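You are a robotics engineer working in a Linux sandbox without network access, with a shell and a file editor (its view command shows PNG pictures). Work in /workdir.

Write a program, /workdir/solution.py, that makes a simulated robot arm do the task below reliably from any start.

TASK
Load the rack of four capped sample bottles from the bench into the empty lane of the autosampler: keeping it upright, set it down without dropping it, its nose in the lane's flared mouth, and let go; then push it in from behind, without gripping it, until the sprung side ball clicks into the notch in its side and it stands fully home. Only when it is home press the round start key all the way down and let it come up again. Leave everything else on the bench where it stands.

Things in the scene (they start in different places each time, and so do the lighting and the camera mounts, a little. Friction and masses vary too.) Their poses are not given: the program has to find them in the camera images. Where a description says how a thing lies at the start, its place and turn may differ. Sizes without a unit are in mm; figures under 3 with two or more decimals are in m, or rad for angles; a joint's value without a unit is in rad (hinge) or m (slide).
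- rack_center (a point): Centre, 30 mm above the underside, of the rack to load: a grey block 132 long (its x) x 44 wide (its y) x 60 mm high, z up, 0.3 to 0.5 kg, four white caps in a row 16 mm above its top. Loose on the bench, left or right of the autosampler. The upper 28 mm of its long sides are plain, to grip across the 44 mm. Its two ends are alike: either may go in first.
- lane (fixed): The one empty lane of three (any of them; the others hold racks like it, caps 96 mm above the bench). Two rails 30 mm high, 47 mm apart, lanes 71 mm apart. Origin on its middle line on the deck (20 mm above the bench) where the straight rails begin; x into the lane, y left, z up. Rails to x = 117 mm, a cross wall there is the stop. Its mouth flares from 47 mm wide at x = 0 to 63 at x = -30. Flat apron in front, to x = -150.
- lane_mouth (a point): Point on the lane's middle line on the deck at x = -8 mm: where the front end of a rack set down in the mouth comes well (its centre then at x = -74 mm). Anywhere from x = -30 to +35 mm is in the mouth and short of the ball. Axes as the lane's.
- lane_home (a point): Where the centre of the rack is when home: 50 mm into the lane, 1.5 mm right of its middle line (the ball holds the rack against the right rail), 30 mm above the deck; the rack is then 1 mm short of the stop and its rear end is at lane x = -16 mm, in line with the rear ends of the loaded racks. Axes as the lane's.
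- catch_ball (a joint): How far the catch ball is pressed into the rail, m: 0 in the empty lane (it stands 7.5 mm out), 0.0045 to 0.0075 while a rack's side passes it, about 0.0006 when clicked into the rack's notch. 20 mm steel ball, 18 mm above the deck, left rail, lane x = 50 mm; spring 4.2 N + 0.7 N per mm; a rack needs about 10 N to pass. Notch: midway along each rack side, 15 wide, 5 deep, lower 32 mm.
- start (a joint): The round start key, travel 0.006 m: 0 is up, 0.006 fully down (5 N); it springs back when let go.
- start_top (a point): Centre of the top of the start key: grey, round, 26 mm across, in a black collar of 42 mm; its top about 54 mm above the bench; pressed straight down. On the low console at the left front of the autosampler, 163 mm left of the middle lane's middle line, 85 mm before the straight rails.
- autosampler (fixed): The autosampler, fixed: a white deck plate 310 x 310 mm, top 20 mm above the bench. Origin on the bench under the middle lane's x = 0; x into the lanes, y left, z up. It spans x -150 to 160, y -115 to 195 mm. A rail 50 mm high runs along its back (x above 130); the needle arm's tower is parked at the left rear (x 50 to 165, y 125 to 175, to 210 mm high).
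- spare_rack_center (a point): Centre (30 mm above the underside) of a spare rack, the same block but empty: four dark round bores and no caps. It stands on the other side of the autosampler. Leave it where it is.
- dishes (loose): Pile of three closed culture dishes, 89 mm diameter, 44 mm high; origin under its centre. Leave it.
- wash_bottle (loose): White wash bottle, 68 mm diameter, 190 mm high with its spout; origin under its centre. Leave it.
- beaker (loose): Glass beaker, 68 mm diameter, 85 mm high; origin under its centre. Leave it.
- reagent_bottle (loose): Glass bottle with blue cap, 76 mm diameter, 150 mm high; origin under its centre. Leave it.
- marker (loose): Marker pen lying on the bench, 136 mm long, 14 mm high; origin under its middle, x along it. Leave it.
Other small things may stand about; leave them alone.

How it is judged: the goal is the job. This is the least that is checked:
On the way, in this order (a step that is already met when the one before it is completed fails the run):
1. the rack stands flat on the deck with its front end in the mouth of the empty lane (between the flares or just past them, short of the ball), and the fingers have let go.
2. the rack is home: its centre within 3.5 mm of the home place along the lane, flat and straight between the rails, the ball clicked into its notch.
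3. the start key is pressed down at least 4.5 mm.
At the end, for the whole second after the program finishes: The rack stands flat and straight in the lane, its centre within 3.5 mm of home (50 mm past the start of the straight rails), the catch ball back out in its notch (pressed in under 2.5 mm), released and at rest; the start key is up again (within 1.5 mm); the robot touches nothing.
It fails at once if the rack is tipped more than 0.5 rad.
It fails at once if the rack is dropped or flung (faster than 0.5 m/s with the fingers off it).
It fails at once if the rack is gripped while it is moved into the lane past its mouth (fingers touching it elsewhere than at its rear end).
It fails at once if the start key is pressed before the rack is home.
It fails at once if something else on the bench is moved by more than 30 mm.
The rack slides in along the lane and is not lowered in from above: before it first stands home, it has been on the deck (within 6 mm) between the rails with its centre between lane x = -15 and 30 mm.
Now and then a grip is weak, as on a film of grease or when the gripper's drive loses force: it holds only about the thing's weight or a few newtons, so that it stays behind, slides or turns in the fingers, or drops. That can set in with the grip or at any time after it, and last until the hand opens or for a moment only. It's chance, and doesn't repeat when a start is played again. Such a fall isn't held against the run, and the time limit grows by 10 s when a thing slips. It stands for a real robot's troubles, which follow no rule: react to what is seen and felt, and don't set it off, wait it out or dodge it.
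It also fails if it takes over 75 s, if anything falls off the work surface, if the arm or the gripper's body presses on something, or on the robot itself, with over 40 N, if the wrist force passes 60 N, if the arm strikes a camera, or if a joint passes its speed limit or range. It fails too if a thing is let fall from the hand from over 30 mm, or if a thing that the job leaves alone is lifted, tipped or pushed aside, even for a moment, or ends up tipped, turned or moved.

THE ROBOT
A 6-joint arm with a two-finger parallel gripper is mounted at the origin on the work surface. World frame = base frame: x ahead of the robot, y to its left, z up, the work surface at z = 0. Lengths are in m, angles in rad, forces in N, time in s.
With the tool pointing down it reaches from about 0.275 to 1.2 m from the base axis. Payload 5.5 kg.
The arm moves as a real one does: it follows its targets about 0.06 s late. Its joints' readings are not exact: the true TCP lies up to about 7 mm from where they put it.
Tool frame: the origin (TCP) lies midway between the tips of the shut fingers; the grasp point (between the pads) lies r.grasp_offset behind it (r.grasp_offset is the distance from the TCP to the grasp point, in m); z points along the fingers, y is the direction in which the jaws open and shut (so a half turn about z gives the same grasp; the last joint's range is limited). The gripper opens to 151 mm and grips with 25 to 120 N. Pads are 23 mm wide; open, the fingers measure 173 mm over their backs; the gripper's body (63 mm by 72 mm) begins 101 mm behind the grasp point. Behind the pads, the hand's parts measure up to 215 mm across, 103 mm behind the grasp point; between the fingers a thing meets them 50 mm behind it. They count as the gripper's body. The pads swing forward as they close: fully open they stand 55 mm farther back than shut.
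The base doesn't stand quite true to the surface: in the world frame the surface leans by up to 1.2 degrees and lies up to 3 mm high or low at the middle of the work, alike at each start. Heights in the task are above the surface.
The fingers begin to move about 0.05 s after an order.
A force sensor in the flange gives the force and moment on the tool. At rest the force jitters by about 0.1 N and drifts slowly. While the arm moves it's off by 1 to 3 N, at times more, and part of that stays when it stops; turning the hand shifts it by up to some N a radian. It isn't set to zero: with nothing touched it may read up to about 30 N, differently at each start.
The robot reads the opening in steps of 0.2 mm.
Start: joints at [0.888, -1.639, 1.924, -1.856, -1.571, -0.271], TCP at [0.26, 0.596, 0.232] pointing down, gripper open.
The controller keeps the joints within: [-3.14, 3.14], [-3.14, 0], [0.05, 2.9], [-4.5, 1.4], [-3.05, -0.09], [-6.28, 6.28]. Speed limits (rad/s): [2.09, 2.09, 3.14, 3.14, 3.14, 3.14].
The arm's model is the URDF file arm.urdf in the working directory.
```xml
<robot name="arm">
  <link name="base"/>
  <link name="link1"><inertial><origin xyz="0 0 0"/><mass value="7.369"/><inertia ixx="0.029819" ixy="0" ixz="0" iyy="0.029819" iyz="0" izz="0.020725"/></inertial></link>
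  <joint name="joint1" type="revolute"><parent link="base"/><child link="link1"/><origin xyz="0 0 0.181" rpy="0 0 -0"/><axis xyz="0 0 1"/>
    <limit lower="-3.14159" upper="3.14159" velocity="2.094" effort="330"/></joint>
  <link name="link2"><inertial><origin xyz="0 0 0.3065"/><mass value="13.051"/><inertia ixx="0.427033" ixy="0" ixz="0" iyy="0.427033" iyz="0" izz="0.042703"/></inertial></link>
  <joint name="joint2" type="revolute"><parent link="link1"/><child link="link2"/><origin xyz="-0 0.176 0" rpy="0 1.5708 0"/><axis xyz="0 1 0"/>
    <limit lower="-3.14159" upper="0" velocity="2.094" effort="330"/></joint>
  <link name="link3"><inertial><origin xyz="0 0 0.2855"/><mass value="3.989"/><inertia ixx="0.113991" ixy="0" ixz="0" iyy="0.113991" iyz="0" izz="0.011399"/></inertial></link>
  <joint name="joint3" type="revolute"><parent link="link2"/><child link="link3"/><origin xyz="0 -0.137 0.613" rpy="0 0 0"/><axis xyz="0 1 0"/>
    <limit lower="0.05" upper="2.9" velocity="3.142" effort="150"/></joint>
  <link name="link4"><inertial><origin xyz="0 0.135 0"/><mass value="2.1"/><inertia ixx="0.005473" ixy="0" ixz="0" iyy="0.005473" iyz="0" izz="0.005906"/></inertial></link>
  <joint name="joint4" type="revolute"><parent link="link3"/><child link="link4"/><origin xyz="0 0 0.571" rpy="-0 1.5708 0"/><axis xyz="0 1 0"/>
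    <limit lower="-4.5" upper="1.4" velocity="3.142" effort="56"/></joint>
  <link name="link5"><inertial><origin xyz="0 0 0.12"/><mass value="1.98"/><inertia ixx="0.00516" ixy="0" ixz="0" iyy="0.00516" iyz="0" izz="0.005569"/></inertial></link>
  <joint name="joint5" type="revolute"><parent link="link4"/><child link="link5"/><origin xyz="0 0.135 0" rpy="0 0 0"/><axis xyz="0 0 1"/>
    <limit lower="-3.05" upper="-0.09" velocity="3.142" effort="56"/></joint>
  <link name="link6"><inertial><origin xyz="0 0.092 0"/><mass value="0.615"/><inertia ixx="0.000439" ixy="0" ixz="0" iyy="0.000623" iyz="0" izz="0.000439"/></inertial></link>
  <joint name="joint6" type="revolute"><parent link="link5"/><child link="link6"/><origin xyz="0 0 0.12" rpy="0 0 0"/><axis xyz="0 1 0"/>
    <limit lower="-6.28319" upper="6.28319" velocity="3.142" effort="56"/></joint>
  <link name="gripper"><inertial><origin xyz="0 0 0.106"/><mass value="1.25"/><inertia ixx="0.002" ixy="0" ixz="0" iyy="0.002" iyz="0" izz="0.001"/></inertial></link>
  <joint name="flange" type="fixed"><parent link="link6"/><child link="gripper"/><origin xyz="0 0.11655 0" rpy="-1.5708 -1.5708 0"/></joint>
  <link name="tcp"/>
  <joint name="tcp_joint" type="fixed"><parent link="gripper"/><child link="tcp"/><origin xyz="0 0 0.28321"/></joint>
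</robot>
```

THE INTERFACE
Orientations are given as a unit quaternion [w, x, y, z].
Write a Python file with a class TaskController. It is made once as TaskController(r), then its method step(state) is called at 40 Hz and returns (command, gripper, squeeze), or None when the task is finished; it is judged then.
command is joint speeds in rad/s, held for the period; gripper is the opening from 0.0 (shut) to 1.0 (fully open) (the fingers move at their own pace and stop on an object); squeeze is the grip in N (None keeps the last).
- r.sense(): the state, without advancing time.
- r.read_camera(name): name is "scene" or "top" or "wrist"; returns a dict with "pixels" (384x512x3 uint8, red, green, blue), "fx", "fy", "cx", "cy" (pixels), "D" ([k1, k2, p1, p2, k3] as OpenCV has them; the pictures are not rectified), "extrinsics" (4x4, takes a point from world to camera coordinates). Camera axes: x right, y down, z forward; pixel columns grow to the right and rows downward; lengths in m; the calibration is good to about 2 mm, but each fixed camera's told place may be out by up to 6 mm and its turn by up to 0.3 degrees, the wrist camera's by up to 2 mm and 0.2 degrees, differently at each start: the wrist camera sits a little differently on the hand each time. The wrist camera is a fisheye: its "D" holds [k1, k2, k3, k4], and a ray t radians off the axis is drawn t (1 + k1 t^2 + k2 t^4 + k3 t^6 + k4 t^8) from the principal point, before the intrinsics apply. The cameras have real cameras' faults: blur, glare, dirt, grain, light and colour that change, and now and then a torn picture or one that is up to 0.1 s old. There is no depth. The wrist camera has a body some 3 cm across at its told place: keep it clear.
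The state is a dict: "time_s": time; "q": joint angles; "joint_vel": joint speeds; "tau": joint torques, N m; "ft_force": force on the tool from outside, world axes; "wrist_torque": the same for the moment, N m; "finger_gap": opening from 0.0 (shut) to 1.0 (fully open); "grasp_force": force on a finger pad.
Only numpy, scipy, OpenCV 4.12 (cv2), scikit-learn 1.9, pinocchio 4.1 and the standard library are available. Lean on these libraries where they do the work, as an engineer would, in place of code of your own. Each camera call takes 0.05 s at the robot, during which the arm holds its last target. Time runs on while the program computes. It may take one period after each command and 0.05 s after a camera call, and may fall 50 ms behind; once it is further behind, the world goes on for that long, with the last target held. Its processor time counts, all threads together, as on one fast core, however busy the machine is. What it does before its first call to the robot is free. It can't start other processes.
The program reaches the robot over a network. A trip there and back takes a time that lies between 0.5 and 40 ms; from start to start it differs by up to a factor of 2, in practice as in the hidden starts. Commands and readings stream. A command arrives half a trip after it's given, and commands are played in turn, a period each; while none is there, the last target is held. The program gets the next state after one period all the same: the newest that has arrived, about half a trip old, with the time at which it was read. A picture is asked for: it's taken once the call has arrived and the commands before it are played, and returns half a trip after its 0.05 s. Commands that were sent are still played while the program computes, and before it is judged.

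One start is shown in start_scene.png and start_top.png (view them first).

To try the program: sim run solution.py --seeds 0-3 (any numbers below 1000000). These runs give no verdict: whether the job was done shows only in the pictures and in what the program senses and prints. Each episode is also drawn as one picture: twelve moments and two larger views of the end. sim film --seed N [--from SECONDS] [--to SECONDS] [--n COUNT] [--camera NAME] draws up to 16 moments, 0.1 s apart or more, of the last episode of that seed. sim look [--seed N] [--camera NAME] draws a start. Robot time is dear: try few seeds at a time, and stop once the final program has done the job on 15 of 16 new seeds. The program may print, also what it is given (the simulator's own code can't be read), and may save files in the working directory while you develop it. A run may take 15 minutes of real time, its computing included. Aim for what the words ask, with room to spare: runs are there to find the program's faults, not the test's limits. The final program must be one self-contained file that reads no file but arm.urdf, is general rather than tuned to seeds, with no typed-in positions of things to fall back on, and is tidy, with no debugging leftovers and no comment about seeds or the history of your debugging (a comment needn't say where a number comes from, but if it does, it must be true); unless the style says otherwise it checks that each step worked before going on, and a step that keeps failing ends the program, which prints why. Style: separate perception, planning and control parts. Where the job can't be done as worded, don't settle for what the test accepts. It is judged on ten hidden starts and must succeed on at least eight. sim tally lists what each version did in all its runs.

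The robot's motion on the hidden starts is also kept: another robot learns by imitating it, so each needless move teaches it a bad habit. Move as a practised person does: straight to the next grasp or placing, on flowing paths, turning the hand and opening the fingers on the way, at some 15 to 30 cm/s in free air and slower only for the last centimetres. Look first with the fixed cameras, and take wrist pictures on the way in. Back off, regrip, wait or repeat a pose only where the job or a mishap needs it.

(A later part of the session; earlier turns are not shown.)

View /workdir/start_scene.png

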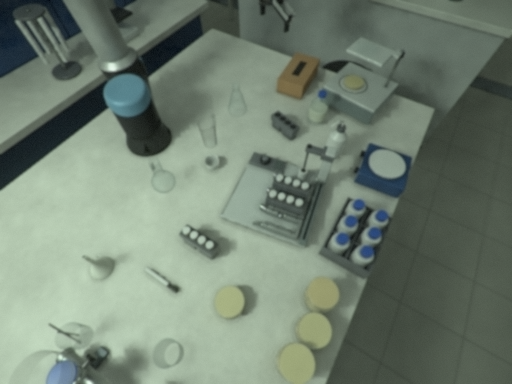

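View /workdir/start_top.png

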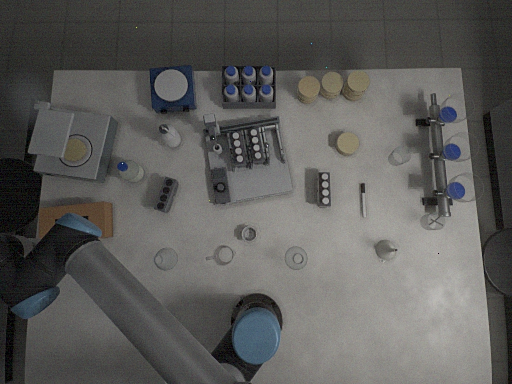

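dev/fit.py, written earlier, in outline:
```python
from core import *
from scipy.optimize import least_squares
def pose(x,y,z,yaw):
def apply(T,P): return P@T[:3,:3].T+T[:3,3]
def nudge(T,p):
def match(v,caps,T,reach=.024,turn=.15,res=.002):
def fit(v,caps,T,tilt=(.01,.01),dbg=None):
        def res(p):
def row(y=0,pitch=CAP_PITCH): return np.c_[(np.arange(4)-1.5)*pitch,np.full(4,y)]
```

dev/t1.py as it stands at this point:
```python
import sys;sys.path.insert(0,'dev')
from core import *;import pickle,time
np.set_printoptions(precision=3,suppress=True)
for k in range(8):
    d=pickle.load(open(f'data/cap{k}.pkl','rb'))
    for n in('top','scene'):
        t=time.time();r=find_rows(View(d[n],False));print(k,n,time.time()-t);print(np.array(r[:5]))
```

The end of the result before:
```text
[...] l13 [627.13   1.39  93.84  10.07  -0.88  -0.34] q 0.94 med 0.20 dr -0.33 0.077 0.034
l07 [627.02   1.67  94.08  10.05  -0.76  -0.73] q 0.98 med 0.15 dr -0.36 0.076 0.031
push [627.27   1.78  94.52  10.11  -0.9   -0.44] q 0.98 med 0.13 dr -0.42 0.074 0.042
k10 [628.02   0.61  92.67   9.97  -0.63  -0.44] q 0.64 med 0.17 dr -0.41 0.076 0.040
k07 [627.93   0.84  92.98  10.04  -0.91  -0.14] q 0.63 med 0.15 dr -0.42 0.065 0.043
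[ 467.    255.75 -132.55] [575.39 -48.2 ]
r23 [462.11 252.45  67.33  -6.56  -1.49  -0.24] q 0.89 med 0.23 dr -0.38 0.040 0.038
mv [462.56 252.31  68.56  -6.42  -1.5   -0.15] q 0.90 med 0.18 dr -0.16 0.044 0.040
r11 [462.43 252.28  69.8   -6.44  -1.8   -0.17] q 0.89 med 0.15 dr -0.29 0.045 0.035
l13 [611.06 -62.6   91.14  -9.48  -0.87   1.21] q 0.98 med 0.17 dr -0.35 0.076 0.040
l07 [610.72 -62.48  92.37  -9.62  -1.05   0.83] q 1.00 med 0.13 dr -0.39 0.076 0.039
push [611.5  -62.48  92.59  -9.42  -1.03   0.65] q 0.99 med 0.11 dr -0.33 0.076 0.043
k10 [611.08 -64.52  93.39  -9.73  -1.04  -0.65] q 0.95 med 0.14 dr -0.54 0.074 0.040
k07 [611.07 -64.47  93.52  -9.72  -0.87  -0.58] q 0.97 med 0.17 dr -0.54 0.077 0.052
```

```bash
cd /workdir; cat > dev/t3.py <<'E'
import sys;sys.path.insert(0,'dev')
from fit import *;import pickle,time
out=[]
for f in('251','255'):
    log,sh=pickle.load(open(f'data/sv{f}.pkl','rb'));_,rack,o,yaw,e=sh[0];ims=[]
    for s in sh[1:]:
        if s[0] not in('l07','push','k10') or s[1]!='wrist':continue
        v=View(s[2],True)
        caps=np.vstack([row(k*.071) for k in(-1,0,1) if k!=e]);T=pose(*o,.096,yaw)@pose(.05,0,0,0)
        T=fit(v,caps,match(v,caps,T))[0]@pose(-.05,0,-.096,0)
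        c,z,res=((.04,e*.071),.05,.0002) if s[0]=='l07' else ((-.085,.163),.054,.00015)
        X,Y=np.meshgrid(np.arange(350,-350,-1)*res+c[0],np.arange(250,-250,-1)*res+c[1],indexing='ij')
        im=cv2.remap(s[2]['pixels'],v.project(apply(T,np.dstack([X,Y,X*0+z]))).astype(np.float32),None,cv2.INTER_CUBIC)
        im=np.clip(im*(255/np.percentile(im,99)),0,255).astype(np.uint8)
        if s[0]=='l07':
            for y in(-.0235,.0235): cv2.line(im,(int(250-y/res),0),(int(250-y/res),700),(255,0,0))
            for x in(0,.05): cv2.line(im,(0,int(350-(x-.04)/res)),(500,int(350-(x-.04)/res)),(255,0,0))
        else: cv2.circle(im,(250,350),int(.013/res),(255,0,0))
        ims.append(im)
    out.append(np.hstack(ims))
cv2.imwrite('pics/o.png',np.vstack(out)[...,::-1])
E
python3 dev/t3.py
```

View /workdir/pics/o.png

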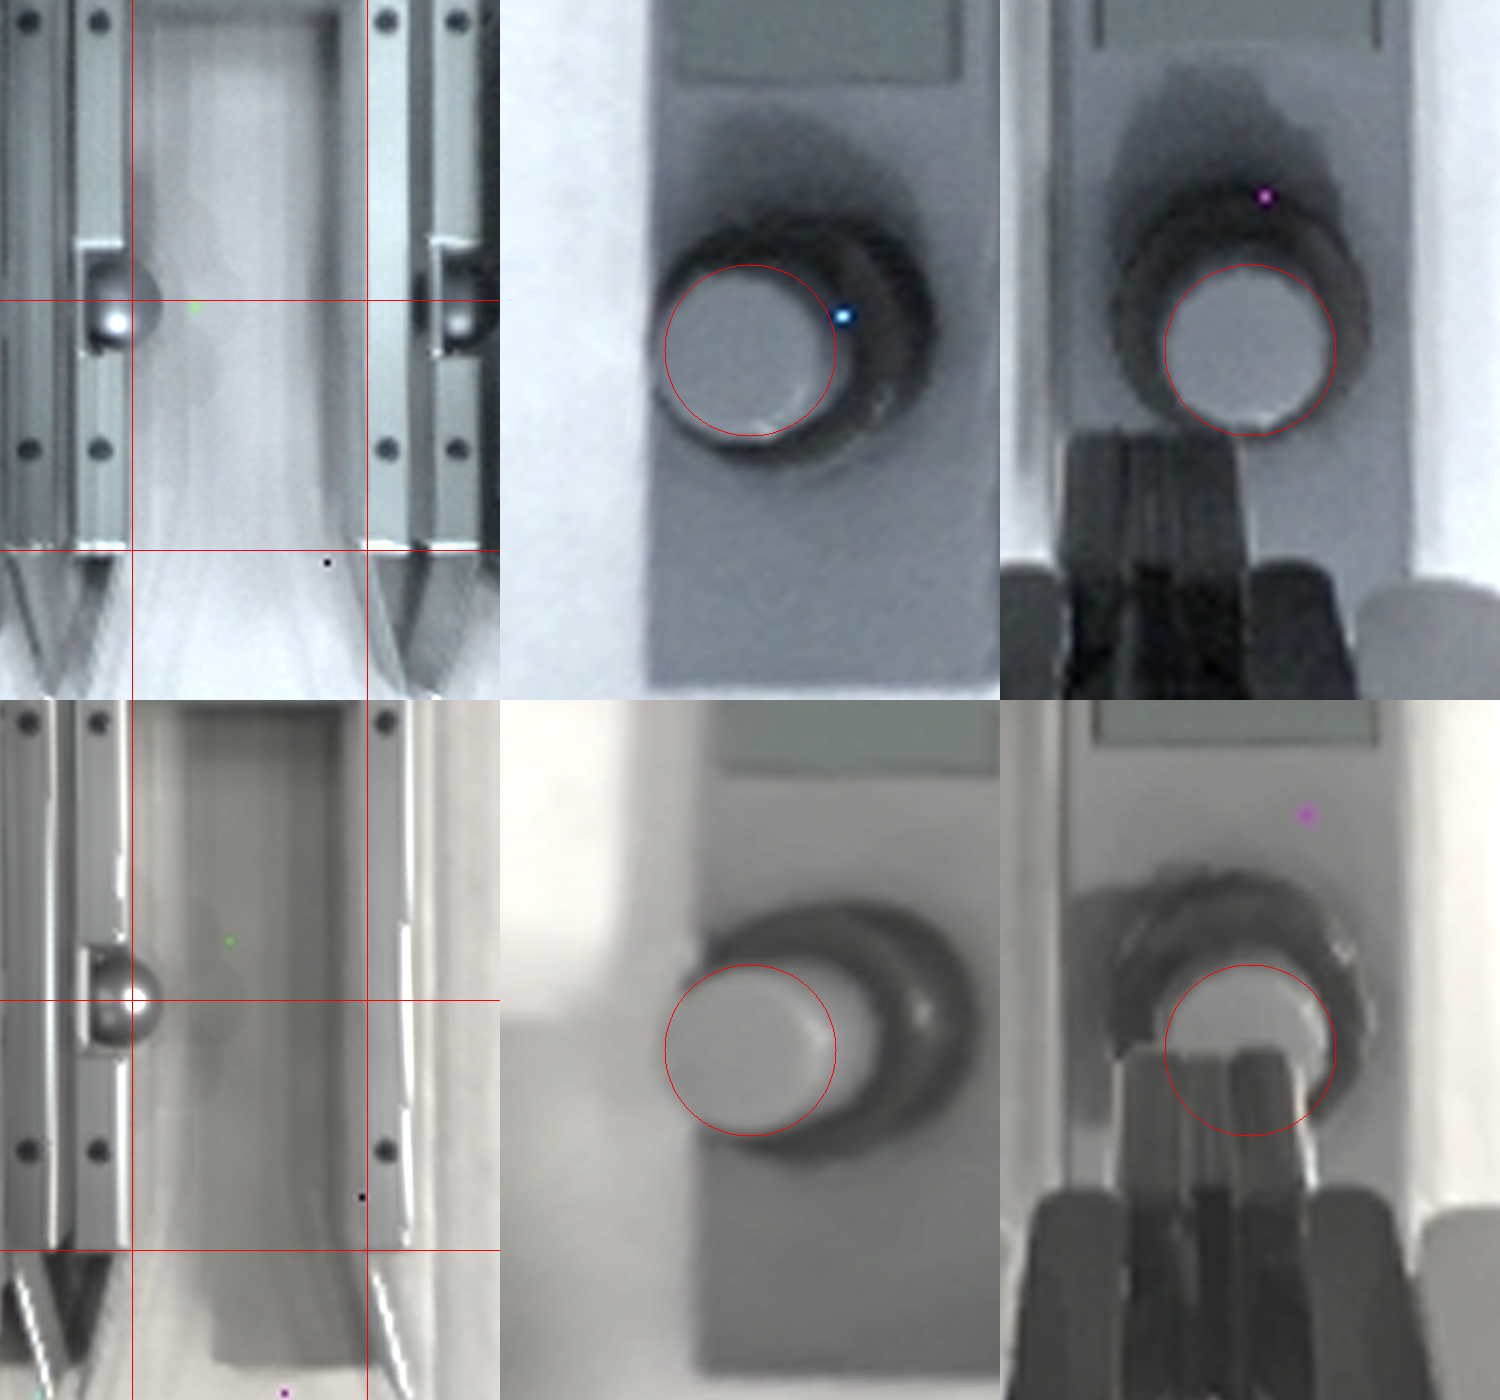

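```bash
cd /workdir; cat > solution.py <<'E'
"""Load a rack of capped bottles into the autosampler's empty lane and press the start key.

Perception: the white caps give the poses of the rack and of the autosampler.
Control:    overlapping Cartesian strokes, turned into joint speeds.
Planning:   the job, written as a generator that advances one control period at a time.

Poses are 4x4 matrices, lengths are in m. The "hand" frame is the tool frame turned half
round its x axis: with the fingers down, z is up and x points to the wrist camera's side.
"""
import itertools
from collections import deque

import cv2
import numpy as np
import pinocchio as pin
from scipy.optimize import least_squares
from scipy.spatial import cKDTree
from scipy.spatial.transform import Rotation

cv2.setNumThreads(1)

# Rack (origin: middle of its underside).
RACK_LENGTH, RACK_WIDTH = 0.132, 0.044
CAP_TOP, CAP_PITCH, CAP_RADIUS = 0.076, 0.031, 0.0121

# Autosampler (origin: on the bench, under the start of the middle lane's straight rails).
DECK = 0.020
LANE_PITCH = 0.071
HOME_X, HOME_Y = 0.050, -0.0015     # centre of a loaded rack in its lane
MOUTH_X = -0.074                    # centre of a rack with its nose in the mouth
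APRON_X = -0.114                    # centre of a rack whose nose clears all the flares
STOP_GAP = 0.001
KEY = np.array([-0.085, 0.163, 0.054])
KEY_TRAVEL = 0.006

# Robot.
PERIOD = 0.025
MAX_GAP = 0.151
PAD_HALF_WIDTH = 0.0115
JOINT_SPEED_LIMITS = np.array([2.09, 2.09, 3.14, 3.14, 3.14, 3.14])


class Failure(Exception):
    """The job cannot go on."""


class Slip(Exception):
    """The rack is not held as it should be."""


def pose(x=0.0, y=0.0, z=0.0, yaw=0.0, pitch=0.0, roll=0.0):
    T = np.eye(4)
    T[:3, :3] = pin.rpy.rpyToMatrix(roll, pitch, yaw)
    T[:3, 3] = x, y, z
    return T


def coords(T):
    """x, y, z, yaw, pitch, roll of a pose."""
    return np.r_[T[:3, 3], pin.rpy.matrixToRpy(T[:3, :3])[::-1]]


def relative(frame, T):
    return np.linalg.solve(frame, T)


def transform(T, points):
    return points @ T[:3, :3].T + T[:3, 3]


def distance(A, B):
    return np.linalg.norm(A[:3, 3] - B[:3, 3])


def grid(xs, ys, z=0.0):
    X, Y = np.meshgrid(xs, ys, indexing="ij")
    return np.dstack([X, Y, np.full_like(X, z)])


def lane_pose(sampler, lane):
    """Frame of a lane (1 left, 0 middle, -1 right), on the deck."""
    return sampler @ pose(y=lane * LANE_PITCH, z=DECK)


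# ---------------------------------------------------------------------------- perception

class View:
    """A calibrated picture whose brightness can be sampled at world points."""

    def __init__(self, shot, fisheye=False):
        self.gray = cv2.cvtColor(shot["pixels"], cv2.COLOR_RGB2GRAY).astype(np.float32)
        self.focal = np.array([shot["fx"], shot["fy"]])
        self.centre = np.array([shot["cx"], shot["cy"]])
        self.distortion = np.asarray(shot["D"], float)
        self.extrinsics = np.asarray(shot["extrinsics"], float)
        self.camera = np.linalg.inv(self.extrinsics)
        self.eye = self.camera[:3, 3]
        self.fisheye = fisheye

    def sample(self, points):
        """Brightness at an (n, m, 3) array of points."""
        p = transform(self.extrinsics, points.reshape(-1, 3))
        x, y = p[:, :2].T / np.maximum(p[:, 2], 1e-3)
        r2 = x * x + y * y + 1e-12
        if self.fisheye:
            t = np.arctan(np.sqrt(r2))
            gain = t / np.sqrt(r2) * np.polyval([*self.distortion[::-1], 1.0], t * t)
            x, y = x * gain, y * gain
        else:
            k1, k2, p1, p2, k3 = self.distortion
            gain = np.polyval([k3, k2, k1, 1.0], r2)
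            x, y = (x * gain + 2 * p1 * x * y + p2 * (r2 + 2 * x * x),
                    y * gain + 2 * p2 * x * y + p1 * (r2 + 2 * y * y))
        pixels = (np.c_[x, y] * self.focal + self.centre).astype(np.float32)
        return cv2.remap(self.gray, pixels.reshape(*points.shape[:2], 2), None,
                         cv2.INTER_LINEAR, borderMode=cv2.BORDER_REPLICATE)

    def slide_to_height(self, T, z):
        """Move a pose along its line of sight to height z."""
        moved, ray = T.copy(), T[:3, 3] - self.eye
        moved[:3, 3] = self.eye + ray * (z - self.eye[2]) / ray[2]
        return moved


class CapPattern:
    """Rows of four caps on a rigid thing; finds that thing's pose in a picture."""

    CELL = 0.002
    RIM_POINTS = 28
    RIM_STEP = 0.00025

    def __init__(self, row_ys, cap_frame):
        self.cap_frame = cap_frame
        caps = np.array([((i - 1.5) * CAP_PITCH, y) for y in row_ys for i in range(4)])
        self.half = np.round((np.abs(caps).max(0) + 0.020) / self.CELL).astype(int)
        self.cells = self._window(0)
        spacing = np.linalg.norm(self.cells[:, :, None, :2] - caps, axis=-1).min(-1)
        discs, near = np.clip((CAP_RADIUS - spacing) / 0.004 + 0.5, 0, 1), spacing < 0.019
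        self.template = np.where(near, discs - discs[near].mean(), 0).astype(np.float32)
        angles = np.linspace(0, 2 * np.pi, self.RIM_POINTS, endpoint=False)
        self.normals = np.tile(np.c_[np.cos(angles), np.sin(angles)], (len(caps), 1))
        self.centres = np.repeat(caps, self.RIM_POINTS, axis=0)

    def likeness(self, view, cap_pose):
        """Correlation of the picture with bright discs at this pose of the cap tops."""
        near = self.template != 0
        seen = view.sample(transform(cap_pose, self.cells))
        return np.corrcoef(seen[near], self.template[near])[0, 1]

    def locate(self, view, guess, reach, tilt_doubt=(0.012, 0.012)):
        """Pose within `reach` of the guess, or None. tilt_doubt: the guess's roll, pitch."""
        start = self._match(view, guess @ self.cap_frame, reach)
        found, step = start, np.zeros(7)
        for span in (0.005, 0.003, 0.002):
            rays, centres, sought = self._rims(view, found, span)
            if len(rays) < 0.4 * sought:
                return None
            fit = least_squares(self._misfit, step, loss="soft_l1", f_scale=0.3, max_nfev=5,
                                x_scale=[0.001] * 3 + [0.02] * 3 + [0.001], ftol=0.01,
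                                args=(start, view.eye, rays, centres, tilt_doubt))
            step = fit.x
            found = start @ pose(*step[:6])
        self.support = np.sum(np.abs(fit.fun[:len(rays)]) < 0.6) / sought
        return found @ np.linalg.inv(self.cap_frame) if self.support > 0.6 else None

    def _window(self, margin, z=0.0):
        return grid(*(np.arange(-n, n + 1) * self.CELL for n in self.half + margin), z)

    def _match(self, view, guess, reach):
        """Best shift and turn of the template in the plane of the caps."""
        margin = round(reach / self.CELL)
        window, matches = self._window(margin, z=-0.002), []
        for turn in (-0.045, 0.0, 0.045):
            turned = guess @ pose(yaw=turn)
            image = np.log(view.sample(transform(turned, window)) + 8)
            _, score, _, (j, i) = cv2.minMaxLoc(cv2.matchTemplate(image, self.template, cv2.TM_CCORR))
            matches.append((score, turned @ pose((i - margin) * self.CELL, (j - margin) * self.CELL)))
        return max(matches, key=lambda m: m[0])[1]

    def _rims(self, view, cap_pose, span):
        """Rays to the caps' top rims, on the sides where no cap wall shows below the rim."""
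        eye = transform(np.linalg.inv(cap_pose), view.eye)
        far = np.sum((eye[:2] - self.centres) * self.normals, axis=1) < 0.06 * eye[2]
        centres, normals = self.centres[far], self.normals[far]
        radii = CAP_RADIUS + np.arange(-span, span + 1e-6, self.RIM_STEP)
        spokes = centres[:, None] + normals[:, None] * radii[:, None]
        spokes = transform(cap_pose, np.pad(spokes, ((0, 0), (0, 0), (0, 1))))
        fall = -np.gradient(cv2.GaussianBlur(view.sample(spokes), (7, 1), 1.5), axis=1)
        edge, steepest = fall.argmax(1), fall.max(1)
        ok = (edge > 1) & (edge < len(radii) - 2) & (steepest > 0.3 * np.median(steepest))
        return spokes[ok, edge[ok]] - view.eye, centres[ok], len(centres)

    @staticmethod
    def _misfit(step, start, eye, rays, centres, tilt_doubt):
        """Rim errors in mm for a pose step and a change of radius, then weak priors on both."""
        T = start @ pose(*step[:6])
        eye, rays = (eye - T[:3, 3]) @ T[:3, :3], rays @ T[:3, :3]
        hits = eye[:2] - rays[:, :2] * (eye[2] / rays[:, 2:]) - centres
        rims = np.hypot(hits[:, 0], hits[:, 1]) - CAP_RADIUS - step[6]
        priors = step[[2, 5, 4, 6]] / (0.02, *tilt_doubt, 0.0004)
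        return np.concatenate([1000 * rims, 0.3 * priors])


class Perception:
    """Finds the rack and the autosampler: roughly from afar, finely from the wrist."""

    SEARCH_HEIGHT = CAP_TOP + DECK / 2

    def __init__(self, robot):
        self.robot = robot
        self.rack = CapPattern([0.0], pose(z=CAP_TOP))
        self.loaded = {
            empty: CapPattern([k * LANE_PITCH for k in (-1, 0, 1) if k != empty],
                              pose(HOME_X, HOME_Y, DECK + CAP_TOP))
            for empty in (-1, 0, 1)}
        self.hand_in_camera = None

    def wrist_view(self):
        return View(self.robot.read_camera("wrist"), fisheye=True)

    def learn_mount(self, hand):
        """Note where the wrist camera sits on the hand; the arm must be still."""
        self.hand_in_camera = self.wrist_view().extrinsics @ hand

    def survey(self):
        """(rack, autosampler, empty lane) from the fixed cameras, or None."""
        views = [View(self.robot.read_camera(name)) for name in ("top", "scene")]
        machine = rack = None
        for view in views:
            rows = self._rows(view, (0.2, 0.95), (-0.6, 0.6))
            machine = machine or self._machine(view, rows, views)
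            if machine and rack is None:
                rack = self._loose_rack(view, rows, *machine, CAP_TOP)
            if rack is not None:
                return rack, *machine
        return None

    def search_rack(self, near, sampler, empty):
        """Look for a lost rack in the wrist picture, up to 0.2 m from a pose."""
        view, (x, y) = self.wrist_view(), near[:2, 3]
        rows = self._rows(view, (x - 0.2, x + 0.2), (y - 0.2, y + 0.2))
        guess = self._loose_rack(view, rows, sampler, empty, self.SEARCH_HEIGHT)
        return None if guess is None else self.rack.locate(view, guess, 0.010, (0.012, 0.1))

    def rack_in_hand(self, view, expected):
        """Pose of the held rack in the hand frame, or None. The pads fix its roll."""
        hand = view.camera @ self.hand_in_camera
        rack = self.rack.locate(view, hand @ expected, 0.014, tilt_doubt=(0.002, 0.04))
        return None if rack is None else relative(hand, rack)

    def _rows(self, view, x_range, y_range, cell=0.003):
        """Poses of the rows of four caps in a region, clearest first."""
        points = grid(np.arange(*x_range, cell), np.arange(*y_range, cell), self.SEARCH_HEIGHT)
        image = np.log(view.sample(points) + 8)
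        blobs = (cv2.GaussianBlur(image, (0, 0), 0.006 / cell)
                 - cv2.GaussianBlur(image, (0, 0), 0.013 / cell))
        spots = points[(blobs == cv2.dilate(blobs, np.ones((5, 5)))) & (blobs > 0.03)]
        tree, candidates = cKDTree(spots), []
        for i, j in tree.query_pairs(3 * CAP_PITCH + 0.009):
            span = spots[j] - spots[i]
            if np.linalg.norm(span) < 3 * CAP_PITCH - 0.009:
                continue
            miss, inner = tree.query([spots[i] + span / 3, spots[j] - span / 3])
            if miss.max() < 0.006:
                row = pose(*spots[[i, j, *inner]].mean(0), np.arctan2(span[1], span[0]))
                candidates.append((self.rack.likeness(view, row), row))
        rows = []
        for likeness, row in sorted(candidates, key=lambda c: -c[0]):
            if likeness > 0.6 and all(distance(row, other) > 0.045 for other in rows):
                rows.append(row)
        return rows

    def _machine(self, view, rows, views):
        """(autosampler, empty lane): two rows abreast, and the dark console where it belongs."""
        options = []
        rows = [view.slide_to_height(row, DECK + CAP_TOP) for row in rows]
        for right, left in itertools.permutations(rows, 2):
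            across = (left - right)[:3, 3]
            width = np.linalg.norm(across)
            if max(abs(across @ row[:3, 0]) for row in (right, left)) > 0.15 * width:
                continue
            between = pose(*(left + right)[:2, 3] / 2, 0, np.arctan2(-across[0], across[1]))
            for empty, lanes_apart in ((-1, 1), (0, 2), (1, 1)):
                if abs(width - lanes_apart * LANE_PITCH) < 0.008:
                    sampler = between @ pose(-HOME_X, empty * LANE_PITCH / 2 - HOME_Y)
                    options.append((sum(self._console_contrast(v, sampler) for v in views), sampler, empty))
        contrast, sampler, empty = max(options, key=lambda o: o[0], default=(0.0, None, None))
        return (sampler, empty) if contrast > 0.3 else None

    @staticmethod
    def _console_contrast(view, sampler):
        """Log of how much brighter the apron is than the console beside it."""
        def brightness(y, z):
            patch = grid(np.linspace(-0.13, -0.06, 8), np.linspace(y - 0.012, y + 0.012, 4), z)
            return np.log(view.sample(transform(sampler, patch)).mean() + 1)
        return min(brightness(0.09, DECK), brightness(0.0, DECK)) - brightness(KEY[1], 0.045)

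    @staticmethod
    def _loose_rack(view, rows, sampler, empty, cap_height):
        """The clearest row that is not a loaded rack, facing the way the lanes do."""
        loaded = [lane_pose(sampler, k) @ pose(HOME_X, HOME_Y, CAP_TOP) for k in (-1, 0, 1) if k != empty]
        for row in rows:
            if all(distance(row, other) > 0.05 for other in loaded):
                turn = np.pi if row[:3, 0] @ sampler[:3, 0] < 0 else 0.0
                return view.slide_to_height(row, cap_height) @ pose(z=-CAP_TOP, yaw=turn)
        return None


# ------------------------------------------------------------------------------- control

class Hand:
    """Moves the hand along a sum of smooth strokes, and reports what it feels."""

    FLIP = pose(roll=np.pi)
    RAMP = 0.4          # s to get up to speed
    TURN_SPEED = 0.9    # rad/s

    def __init__(self):
        self.model = pin.buildModelFromUrdf("arm.urdf")
        self.data = self.model.createData()
        self.tcp = self.model.getFrameId("tcp")
        self.state = self.joints = self.target = None
        self.steps = np.zeros((0, 6))   # change of the target's coords in each coming period
        self.forces = deque(maxlen=6)
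        self.opening = MAX_GAP
        self.squeeze = 60.0

    def update(self, state):
        self.state = state
        self.forces.append(np.asarray(state["ft_force"], float))
        if self.joints is None:
            self.joints = np.array(state["q"], float)
            self.target = coords(self.pose)

    def command(self):
        """Joint speeds, opening and squeeze for this period."""
        if len(self.steps):
            self.target, self.steps = self.target + self.steps[0], self.steps[1:]
        speeds = (self._solve(pose(*self.target) @ self.FLIP) - self.joints) / PERIOD
        speeds /= max(1.0, np.max(np.abs(speeds) / (0.8 * JOINT_SPEED_LIMITS)))
        self.joints = self.joints + speeds * PERIOD
        return speeds, self.opening / MAX_GAP, self.squeeze

    @property
    def pose(self):
        return self._tool(np.asarray(self.state["q"], float)) @ self.FLIP

    @property
    def goal(self):
        """Pose in which the planned strokes end."""
        return pose(*(self.target + self.steps.sum(0)))

    @property
    def time_left(self):
        return len(self.steps) * PERIOD

    @property
    def gap(self):
        return self.state["finger_gap"] * MAX_GAP

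    @property
    def force(self):
        return self.forces[-1]

    @property
    def steady_force(self):
        return np.mean(self.forces, axis=0)

    def duration(self, length, speed):
        """Time for a stroke of this length; short ones do not get up to speed."""
        cruise = length / speed
        return cruise + self.RAMP if cruise > self.RAMP else max(2 * np.sqrt(cruise * self.RAMP), 0.2)

    def move(self, goal, speed=0.2, delay=0.0, duration=None, ramp=RAMP):
        """Add a stroke that takes the present goal to a new one. Returns the time until it ends."""
        change = coords(goal) - coords(self.goal)
        change[3] = (change[3] + np.pi) % (2 * np.pi) - np.pi
        if duration is None:
            duration = max(self.duration(np.linalg.norm(change[:3]), speed),
                           self.duration(np.linalg.norm(change[3:]), self.TURN_SPEED))
        first, count = round(max(delay, 0.0) / PERIOD), max(round(duration / PERIOD), 1)
        t = (np.arange(count) + 0.5) * PERIOD
        rise = np.clip(np.minimum(t, t[::-1]) / min(ramp, duration / 2), 0, 1)
        profile = 1 - np.cos(np.pi * rise)
        self.steps = np.pad(self.steps, ((0, max(first + count - len(self.steps), 0)), (0, 0)))
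        self.steps[first:first + count] += np.outer(profile / profile.sum(), change)
        return (first + count) * PERIOD

    def shift(self, offset, **timing):
        """Add a stroke by a world offset."""
        return self.move(pose(*offset) @ self.goal, **timing)

    def brake(self, duration=0.0):
        """Drop the planned strokes, fading out over the given time."""
        self.steps = self.steps[:round(duration / PERIOD)]
        self.steps *= np.linspace(1, 0, len(self.steps) + 2)[1:-1, None]

    def _tool(self, joints):
        pin.framesForwardKinematics(self.model, self.data, joints)
        return self.data.oMf[self.tcp].homogeneous

    def _solve(self, tool):
        joints = self.joints.copy()
        for _ in range(2):
            now = self._tool(joints)
            error = np.r_[tool[:3, 3] - now[:3, 3], pin.log3(tool[:3, :3] @ now[:3, :3].T)]
            jacobian = pin.computeFrameJacobian(self.model, self.data, joints, self.tcp,
                                                pin.LOCAL_WORLD_ALIGNED)
            joints += np.linalg.solve(jacobian, error)
        return np.clip(joints, self.model.lowerPositionLimit + 0.02, self.model.upperPositionLimit - 0.02)


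# ------------------------------------------------------------------------------ planning

UP = np.array([0.0, 0.0, 1.0])


class Job:
    """The steps of the job. Each is a generator that yields once per control period."""

    TRIES = 4
    OPEN_GAP = 0.068
    GRIP = pose(z=0.032)        # hand in the rack's frame: pads on the plain upper sides
    HOVER = 0.070               # above the grip; the fingertips then clear the caps
    CARRY_HEIGHT = 0.074        # of the rack's underside: clears the start key
    PUSH_HEIGHT = 0.016         # above the deck: level with the ball, so the rack stays flat
    PUSH_LEAN = -0.2            # only the fingertips meet the rack
    CREEP_SPEED = 0.012
    BUMP_FORCE = 25.0

    def __init__(self, hand, eyes):
        self.hand, self.eyes = hand, eyes
        self.rack = self.sampler = self.empty = None
        self.held = None        # rack in the hand frame, while it is carried

    @property
    def lane(self):
        return lane_pose(self.sampler, self.empty)

    def run(self):
        yield from self.survey()
        yield from self.reach()
        yield from self.load()
        yield from self.push_home()
        yield from self.press_key()

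    # Waiting, feeling and looking

    def wait(self, seconds):
        """Let the planned strokes run for a time, watching for bumps and for loss of the rack."""
        rest = self.hand.steady_force
        for _ in range(round(seconds / PERIOD)):
            yield
            if np.linalg.norm(self.hand.force - rest) > self.BUMP_FORCE:
                raise Failure("the hand ran into something")
            if self.held is not None and abs(self.hand.gap - RACK_WIDTH) > 0.004:
                raise Slip("it left the fingers")

    def finish(self, lead=0.0):
        """Wait until the planned strokes have only `lead` seconds left."""
        yield from self.wait(self.hand.time_left - lead)

    def feel(self, direction, travel, force, rest, speed=CREEP_SPEED):
        """Creep on from the planned strokes until resisted by `force`. True if that happened."""
        hand = self.hand
        hand.shift(direction * travel, delay=hand.time_left - 0.15, duration=travel / speed + 0.1, ramp=0.1)
        while hand.time_left:
            yield
            if (rest - hand.force) @ direction > force:
                hand.brake()
                return True
        return False

    def sight(self, what, locate, steer):
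        """Take wrist pictures on the move, steering by each, until two agree."""
        earlier = []
        for _ in range(8):
            found = locate(self.eyes.wrist_view())
            if found is not None:
                steer(found)
                if any(distance(found, other) < 0.003 for other in earlier):
                    return
                earlier.append(found)
            yield from self.wait(0.2)
        raise Failure(f"the wrist camera cannot make out {what}")

    # Fetching the rack

    def survey(self):
        self.eyes.learn_mount(self.hand.pose)
        for _ in range(5):
            found = self.eyes.survey()
            if found:
                self.rack, self.sampler, self.empty = found
                return
            yield
        raise Failure("the fixed cameras do not show the rack and an autosampler with one empty lane")

    def reach(self):
        """Cross high above the glassware and come down over the rack."""
        hand, hover = self.hand, self.hover_pose()
        drop = hand.goal[2, 3] - hover[2, 3]
        hand.opening = self.OPEN_GAP
        arrival = hand.move(pose(z=drop) @ hover, speed=0.28)
        hand.move(hover, speed=0.18, delay=arrival - 0.55)
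        yield from self.finish(lead=0.5)
        rough = self.rack
        yield from self.aim_at_rack()
        self.sampler = pose(*(self.rack - rough)[:3, 3]) @ self.sampler   # both share the camera's error

    def hover_pose(self):
        return pose(z=self.HOVER) @ self.rack @ self.GRIP

    def aim_at_rack(self):
        def steer(rack):
            self.rack = rack
            self.hand.move(self.hover_pose(), speed=0.12)
        guess = self.rack
        yield from self.sight("the rack", lambda view: self.eyes.rack.locate(view, guess, 0.036), steer)

    def load(self):
        """Bring the rack to stand in the lane's mouth, taking it up again after a slip."""
        for _ in range(self.TRIES):
            try:
                yield from self.grasp()
                yield from self.lift()
                yield from self.carry()
                yield from self.set_down()
                yield from self.get_behind()
                if self.in_mouth():
                    return
                print("the rack does not stand in the mouth; taking it up again")
            except Slip as slip:
                print(f"the rack slipped ({slip}); taking it up again")
                yield from self.let_down()
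            yield from self.find_again()
        raise Failure("the rack could not be brought into the lane's mouth")

    def grasp(self):
        hand = self.hand
        hand.move(self.rack @ self.GRIP, speed=0.16, delay=hand.time_left - 0.3)
        yield from self.finish(lead=0.1)
        hand.opening = 0.0
        gaps = deque(maxlen=4)
        for _ in range(round(2.0 / PERIOD)):
            yield
            gaps.append(hand.gap)
            if len(gaps) == gaps.maxlen and np.ptp(gaps) < 0.0005 and hand.gap < RACK_WIDTH + 0.004:
                break
        if abs(hand.gap - RACK_WIDTH) > 0.004:
            raise Slip("the fingers did not close on its sides")
        self.held = np.linalg.inv(self.GRIP)

    def lift(self):
        """Start the lift and see that the rack comes along."""
        bench = self.sampler[2, 3]
        self.hand.shift(UP * (bench + self.CARRY_HEIGHT - self.rack[2, 3]), speed=0.18)
        yield from self.wait(0.325)
        for _ in range(3):
            if self.check_hold(self.eyes.wrist_view()):
                return
            yield from self.wait(0.05)
        raise Slip("it is not seen between the fingers")

    def check_hold(self, view):
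        """Update the rack's pose in the hand. False if the picture does not show it."""
        held = self.eyes.rack_in_hand(view, self.held)
        if held is None:
            return False
        error = coords(held @ pose(z=CAP_TOP)) - coords(relative(self.GRIP, pose(z=CAP_TOP)))
        self.held = held
        if error[2] < -0.008 or abs(error[4]) > 0.1:
            raise Slip("it sank or turned in the fingers")
        return True

    def hand_for(self, rack):
        return rack @ np.linalg.inv(self.held)

    def over_apron(self):
        return self.hand_for(self.lane @ pose(APRON_X, 0, self.CARRY_HEIGHT - DECK))

    def carry(self):
        """Carry the rack in front of the loaded lanes, round to the empty one."""
        hand, left = self.hand, self.sampler[:3, 1]
        goal = self.over_apron()
        way = (goal - hand.goal)[:3, 3]
        sideways, along = way @ left, way @ self.sampler[:3, 0]
        crossing = hand.duration(abs(sideways), 0.24)
        lining_up = hand.duration(abs(along), 0.2)
        # The rack must be in line with the apron before it comes abreast of the autosampler.
        room = abs(relative(self.sampler, self.rack)[1, 3] - 0.04) - 0.185
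        free_time = max(room, 0.0) / 0.24 + hand.RAMP
        hand.move(pose(*(-sideways * left)) @ goal, duration=max(lining_up, min(free_time, crossing)))
        hand.move(goal, duration=crossing, delay=lining_up - free_time if along < -0.02 else 0.0)
        yield from self.finish(lead=0.4)

        guess, unseen = self.sampler, itertools.count(1)

        def locate(view):
            if self.check_hold(view):
                return self.eyes.loaded[self.empty].locate(view, guess, 0.024)
            if next(unseen) > 2:
                raise Slip("it is not seen between the fingers")
            return None

        def steer(sampler):
            self.sampler = sampler
            hand.move(self.over_apron(), speed=0.1)
        yield from self.sight("the lanes", locate, steer)

    def set_down(self):
        """Bring the nose into the mouth, lower the rack until the deck bears it, and let go."""
        hand, lane, margin = self.hand, self.lane, 0.004
        hand.move(self.hand_for(lane @ pose(MOUTH_X, 0, margin)), speed=0.13, delay=hand.time_left - 0.2)
        yield from self.finish(lead=0.2)
        if not (yield from self.feel(-lane[:3, 2], margin + 0.005, 4.0, hand.steady_force)):
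            raise Slip("it was not felt to land")
        yield from self.release()

    def release(self):
        self.rack, self.held = self.hand.pose @ self.held, None
        self.hand.opening = self.OPEN_GAP
        for _ in range(round(1.5 / PERIOD)):
            yield
            if self.hand.gap > RACK_WIDTH + 0.008:
                return
        raise Failure("the fingers do not open")

    # After a slip

    def let_down(self):
        """Stop; if the rack still hangs in the fingers, lower it until it stands; open."""
        hand = self.hand
        hand.brake(0.2)
        held, self.held = self.held, None
        yield from self.finish()
        yield from self.wait(0.1)
        if held is not None and hand.gap > 0.015:
            height = (hand.goal @ self.held_nominal())[2, 3] - self.sampler[2, 3]
            yield from self.feel(-UP, max(height, 0.0) + 0.004, 4.0, hand.steady_force, speed=0.03)
        self.held = self.held_nominal()
        yield from self.release()

    def held_nominal(self):
        return np.linalg.inv(self.GRIP)

    def find_again(self):
        """Rise, look for the rack near where it was last, and come over it."""
        hand = self.hand
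        hand.opening = self.OPEN_GAP
        x, y, _, yaw = coords(hand.goal)[:4]
        hand.move(pose(x, y, self.sampler[2, 3] + 0.15, yaw), speed=0.18)
        yield from self.finish()
        for _ in range(5):
            rack = self.eyes.search_rack(self.rack, self.sampler, self.empty)
            if rack is not None:
                self.rack = rack
                hand.move(self.hover_pose())
                yield from self.finish(lead=0.3)
                yield from self.aim_at_rack()
                return
            yield from self.wait(0.1)
        raise Failure("the rack is not seen standing upright")

    # Pushing it home

    def pusher(self, rack_x, y=HOME_Y / 2):
        """Hand pose with the shut fingertips at the rear end of a rack centred at lane x."""
        return self.lane @ pose(rack_x - RACK_LENGTH / 2 - PAD_HALF_WIDTH, y, self.PUSH_HEIGHT,
                                pitch=self.PUSH_LEAN)

    def rack_in_lane(self, expected_x):
        """Coords of the rack in the lane, from one picture of it and of the loaded racks."""
        for _ in range(5):
            view = self.eyes.wrist_view()
            sampler = self.eyes.loaded[self.empty].locate(view, self.sampler, 0.014)
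            if sampler is not None:
                lane = lane_pose(sampler, self.empty)
                rack = self.eyes.rack.locate(view, lane @ pose(expected_x), 0.024, (0.002, 0.02))
                if rack is not None:
                    return coords(relative(lane, rack))
            yield from self.wait(0.1)
        return None

    def get_behind(self):
        """Draw the open fingers back along the rack and look at how it stands."""
        hand = self.hand
        x, y, z = relative(self.lane, hand.goal)[:3, 3]
        behind = self.pusher(MOUTH_X - 0.016, y)
        rise = z - self.PUSH_HEIGHT
        hand.move(pose(*(rise * self.lane[:3, 2])) @ behind, speed=0.2)
        yield from self.finish(lead=0.15)
        self.seen = yield from self.rack_in_lane(MOUTH_X)

    def in_mouth(self):
        if self.seen is None:
            return False
        x, y, z, yaw, pitch, _ = self.seen
        nose_x, nose_y = x + RACK_LENGTH / 2, y + yaw * RACK_LENGTH / 2
        return -0.026 < nose_x < 0.03 and abs(nose_y) < 0.006 and abs(yaw) < 0.1 and abs(z) < 0.006 and abs(pitch) < 0.06

    def push_home(self):
        hand, forward, margin = self.hand, self.lane[:3, 0], 0.006
        hand.opening = 0.0
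        hand.move(self.pusher(MOUTH_X - 0.012), speed=0.1)
        for _ in range(round(2.0 / PERIOD)):
            if hand.gap < 0.022:
                break
            yield
        else:
            raise Failure("the fingers do not shut")
        for _ in range(self.TRIES):
            rest = hand.steady_force
            hand.move(self.pusher(HOME_X + STOP_GAP - margin), speed=0.09)
            while hand.time_left > 0.15 and np.linalg.norm(hand.force - rest) < self.BUMP_FORCE:
                yield
            yield from self.feel(forward, margin + 0.006, 15.0, rest)
            hand.shift(-0.03 * forward, speed=0.15)
            yield from self.wait(0.2)
            seen = yield from self.rack_in_lane(HOME_X)
            if seen is None:
                raise Failure("the rack is not seen in the lane")
            if abs(seen[0] - HOME_X) < 0.002 and abs(seen[2]) < 0.005 and abs(seen[4]) < 0.04:
                return
            print(f"the rack stands {1000 * (HOME_X - seen[0]):.1f} mm short of home; pushing again")
        raise Failure("the rack does not go home")

    # The start key

    def press_key(self):
        hand, up, margin = self.hand, self.sampler[:3, 2], 0.005
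        over_key = self.sampler @ pose(*KEY) @ pose(z=0.022)
        sideways = self.sampler[:3, 1] * (KEY[1] - relative(self.sampler, hand.goal)[1, 3])
        hand.move(pose(*-sideways) @ over_key, speed=0.2)
        arrival = hand.move(over_key, speed=0.24, delay=0.25)
        hand.move(self.sampler @ pose(*KEY) @ pose(z=margin), speed=0.1, delay=arrival - 0.2)
        yield from self.finish(lead=0.15)
        pressed = yield from self.feel(-up, margin + KEY_TRAVEL + 0.006, 10.0, hand.steady_force, speed=0.016)
        hand.shift(0.05 * up, speed=0.15)
        yield from self.finish()
        if not pressed:
            raise Failure("the start key was not felt to bottom out")


class TaskController:
    def __init__(self, r):
        self.hand = Hand()
        self.job = Job(self.hand, Perception(r))
        self.steps = self.job.run()

    def step(self, state):
        self.hand.update(state)
        try:
            next(self.steps)
        except StopIteration:
            print("done: the rack is home and the start key has been pressed")
            return None
        except Failure as failure:
            print(f"giving up: {failure}")
            return None
        return self.hand.command()
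E
cat > dev/wrap.py <<'E'

import pickle as _pk, time as _tm, os as _os
_Base=TaskController
class _R:
    def __init__(s,r,o): s.r=r;s.o=o
    def read_camera(s,n):
        d=s.r.read_camera(n);s.o.shots.append((len(s.o.log),n,d));return d
class TaskController(_Base):
    def __init__(s,r):
        s.log=[];s.shots=[];s.fits=[];super().__init__(_R(r,s))
        loc=CapPattern.locate
        def l2(p,view,guess,*a,**k):
            t=_tm.process_time();p.support=0;T=loc(p,view,guess,*a,**k)
            s.fits.append((len(s.log),len(s.shots)-1,len(p.centres)//28,guess,T,p.support,_tm.process_time()-t,a,k));return T
        CapPattern.locate=l2
    def phase(s):
        g=s.steps;n=[]
        while g is not None and hasattr(g,'gi_code'): n.append(g.gi_code.co_name);g=g.gi_yieldfrom
        return '/'.join(n[1:])
    def step(s,st):
        try: c=super().step(st)
        except Exception:
            import traceback;print(traceback.format_exc());c=None
        if c is not None and 'sabotage' in globals(): c=sabotage(s,st,c)
        s.log.append(dict(st=st,ph=s.phase(),tg=s.hand.target.copy(),p=coords(s.hand.pose),c=c))
        if c is None:
            n='%06d'%(int(abs(s.shots[1][2]['extrinsics'][0,3])*1e9)%1000000);print('log',n,'lane',s.job.empty)
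            _pk.dump(dict(log=s.log,shots=s.shots,fits=s.fits,sampler=s.job.sampler,empty=s.job.empty,hic=s.job.eyes.hand_in_camera),open(f'data/run{n}.pkl','wb'))
        return c
E
cat > dev/t4.py <<'E'
import sys;sys.path.insert(0,'.')
from solution import *;import pickle,time
np.set_printoptions(precision=3,suppress=True,linewidth=150)
class R:
    def read_camera(s,n): return s.d[n]
r=R();P=Perception(r)
for k in range(8):
    r.d=pickle.load(open(f'data/cap{k}.pkl','rb'));t=time.time();a,b,e=P.survey();print(coords(a),coords(b),e,time.time()-t)
for f in('251','255'):
    log,sh=pickle.load(open(f'data/sv{f}.pkl','rb'));_,rack,o,yaw,e=sh[0]
    for s in sh[1:]:
        if s[1]!='wrist':continue
        v=View(s[2],True);t=time.time()
        if s[0] in('r23','mv','r11'): p=P.rack;T=p.locate(v,pose(*rack[:2],0,rack[2]),.036)
        else: p=P.loaded[e];T=p.locate(v,pose(*o,0,yaw),.024)
        print(s[0],None if T is None else coords(T)*[1e3,1e3,1e3,57.3,57.3,57.3],p.support,time.time()-t)
    print([round(l[0]['finger_gap']*151,1) for l in log[:50]])
E
python3 dev/t4.py
```

```text
[ 0.414 -0.26  -0.    -0.363  0.     0.   ] [ 0.555 -0.057  0.     0.032 -0.     0.   ] 1 0.1424555778503418
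[ 0.469  0.257  0.    -0.133  0.     0.   ] [ 0.572 -0.048  0.    -0.158  0.     0.   ] -1 0.07766032218933105
[ 0.407 -0.344 -0.    -0.332  0.     0.   ] [ 0.592 -0.05   0.    -0.181  0.     0.   ] -1 0.08416604995727539
[ 0.377 -0.253  0.    -0.16   0.     0.   ] [ 0.572  0.008  0.     0.186 -0.     0.   ] 0 0.04826521873474121
[ 0.405 -0.244  0.     0.133 -0.     0.   ] [ 0.599 -0.035  0.    -0.167  0.     0.   ] 0 0.05287957191467285
[ 0.436  0.433 -0.     0.067 -0.     0.   ] [ 0.594 -0.014  0.    -0.084  0.     0.   ] -1 0.04992508888244629
[ 0.492  0.361  0.     0.096 -0.     0.   ] [ 0.579 -0.048  0.    -0.043  0.     0.   ] -1 0.055631399154663086
[ 0.52  -0.387  0.    -0.269  0.     0.   ] [ 0.585 -0.008  0.    -0.095  0.     0.   ] 1 0.0611271858215332
r23 [ 383.387 -267.449   -1.808   -8.957   -2.008    0.375] 0.9552238805970149 0.03125143051147461
mv [ 380.695 -267.288   -4.615   -8.92    -0.398    0.258] 0.9104477611940298 0.020687341690063477
r11 [ 380.941 -267.694   -4.465   -8.954   -0.747   -0.132] 0.8833333333333333 0.02176213264465332
l13 [579.364  -5.79   -2.663  10.114  -1.051  -0.076] 0.9841269841269841 0.045856475830078125
l07 [579.171  -6.198  -2.128  10.056  -0.933  -0.456] 1.0 0.040761470794677734
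push [579.994  -5.787  -2.509  10.157  -1.375  -0.328] 0.9915966386554622 0.040616750717163086
k10 [579.1    -5.324  -2.108  10.021  -0.652   0.031] 0.6218487394957983 0.03881549835205078
k07 None 0.5982905982905983 0.04262542724609375
[151.1, 151.1, 151.1, 149.0, 146.5, 143.8, 141.0, 137.9, 134.6, 131.0, 127.2, 123.1, 118.8, 114.4, 109.9, 105.0, 100.1, 95.0, 89.8, 84.9, 80.6, 76.6, 72.6, 70.0, 69.5, 69.5, 69.5, 69.5, 69.5, 69.5, 69.5, 69.5, 69.5, 69.5, 69.5, 69.5, 69.5, 69.5, 69.5, 69.5, 69.5, 69.5, 69.5, 69.5, 69.5, 69.5, 69.5, 69.5, 69.5, 69.5]
r23 [464.842 251.665  -5.186  -6.6    -1.388  -0.412] 0.890625 0.027675628662109375
mv [467.105 251.64   -2.276  -6.383  -2.33   -0.19 ] 0.9193548387096774 0.028198719024658203
r11 [465.975 251.564  -3.18   -6.43   -1.847  -0.279] 0.8852459016393442 0.027406692504882812
l13 [563.328 -53.204  -2.943  -9.483  -0.875   0.332] 0.9919354838709677 0.037714242935180664
l07 [563.251 -53.389  -2.328  -9.656  -1.059   0.083] 1.0 0.03822898864746094
push [563.956 -53.099  -3.11   -9.612  -1.322   0.161] 1.0 0.03937578201293945
k10 [563.888 -53.922  -1.955  -9.663  -1.105  -0.031] 0.95 0.038263797760009766
k07 [563.672 -53.913  -1.991  -9.66   -0.987  -0.018] 0.9745762711864406 0.037888526916503906
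[151.1, 151.1, 151.1, 149.0, 146.5, 143.8, 141.0, 137.9, 134.6, 131.0, 127.2, 123.1, 118.8, 114.4, 109.9, 105.0, 100.1, 95.0, 89.8, 84.9, 80.6, 76.6, 72.6, 70.0, 69.5, 69.5, 69.5, 69.5, 69.5, 69.5, 69.5, 69.5, 69.5, 69.5, 69.5, 69.5, 69.5, 69.5, 69.5, 69.5, 69.5, 69.5, 69.5, 69.5, 69.5, 69.5, 69.5, 69.5, 69.5, 69.5]
```

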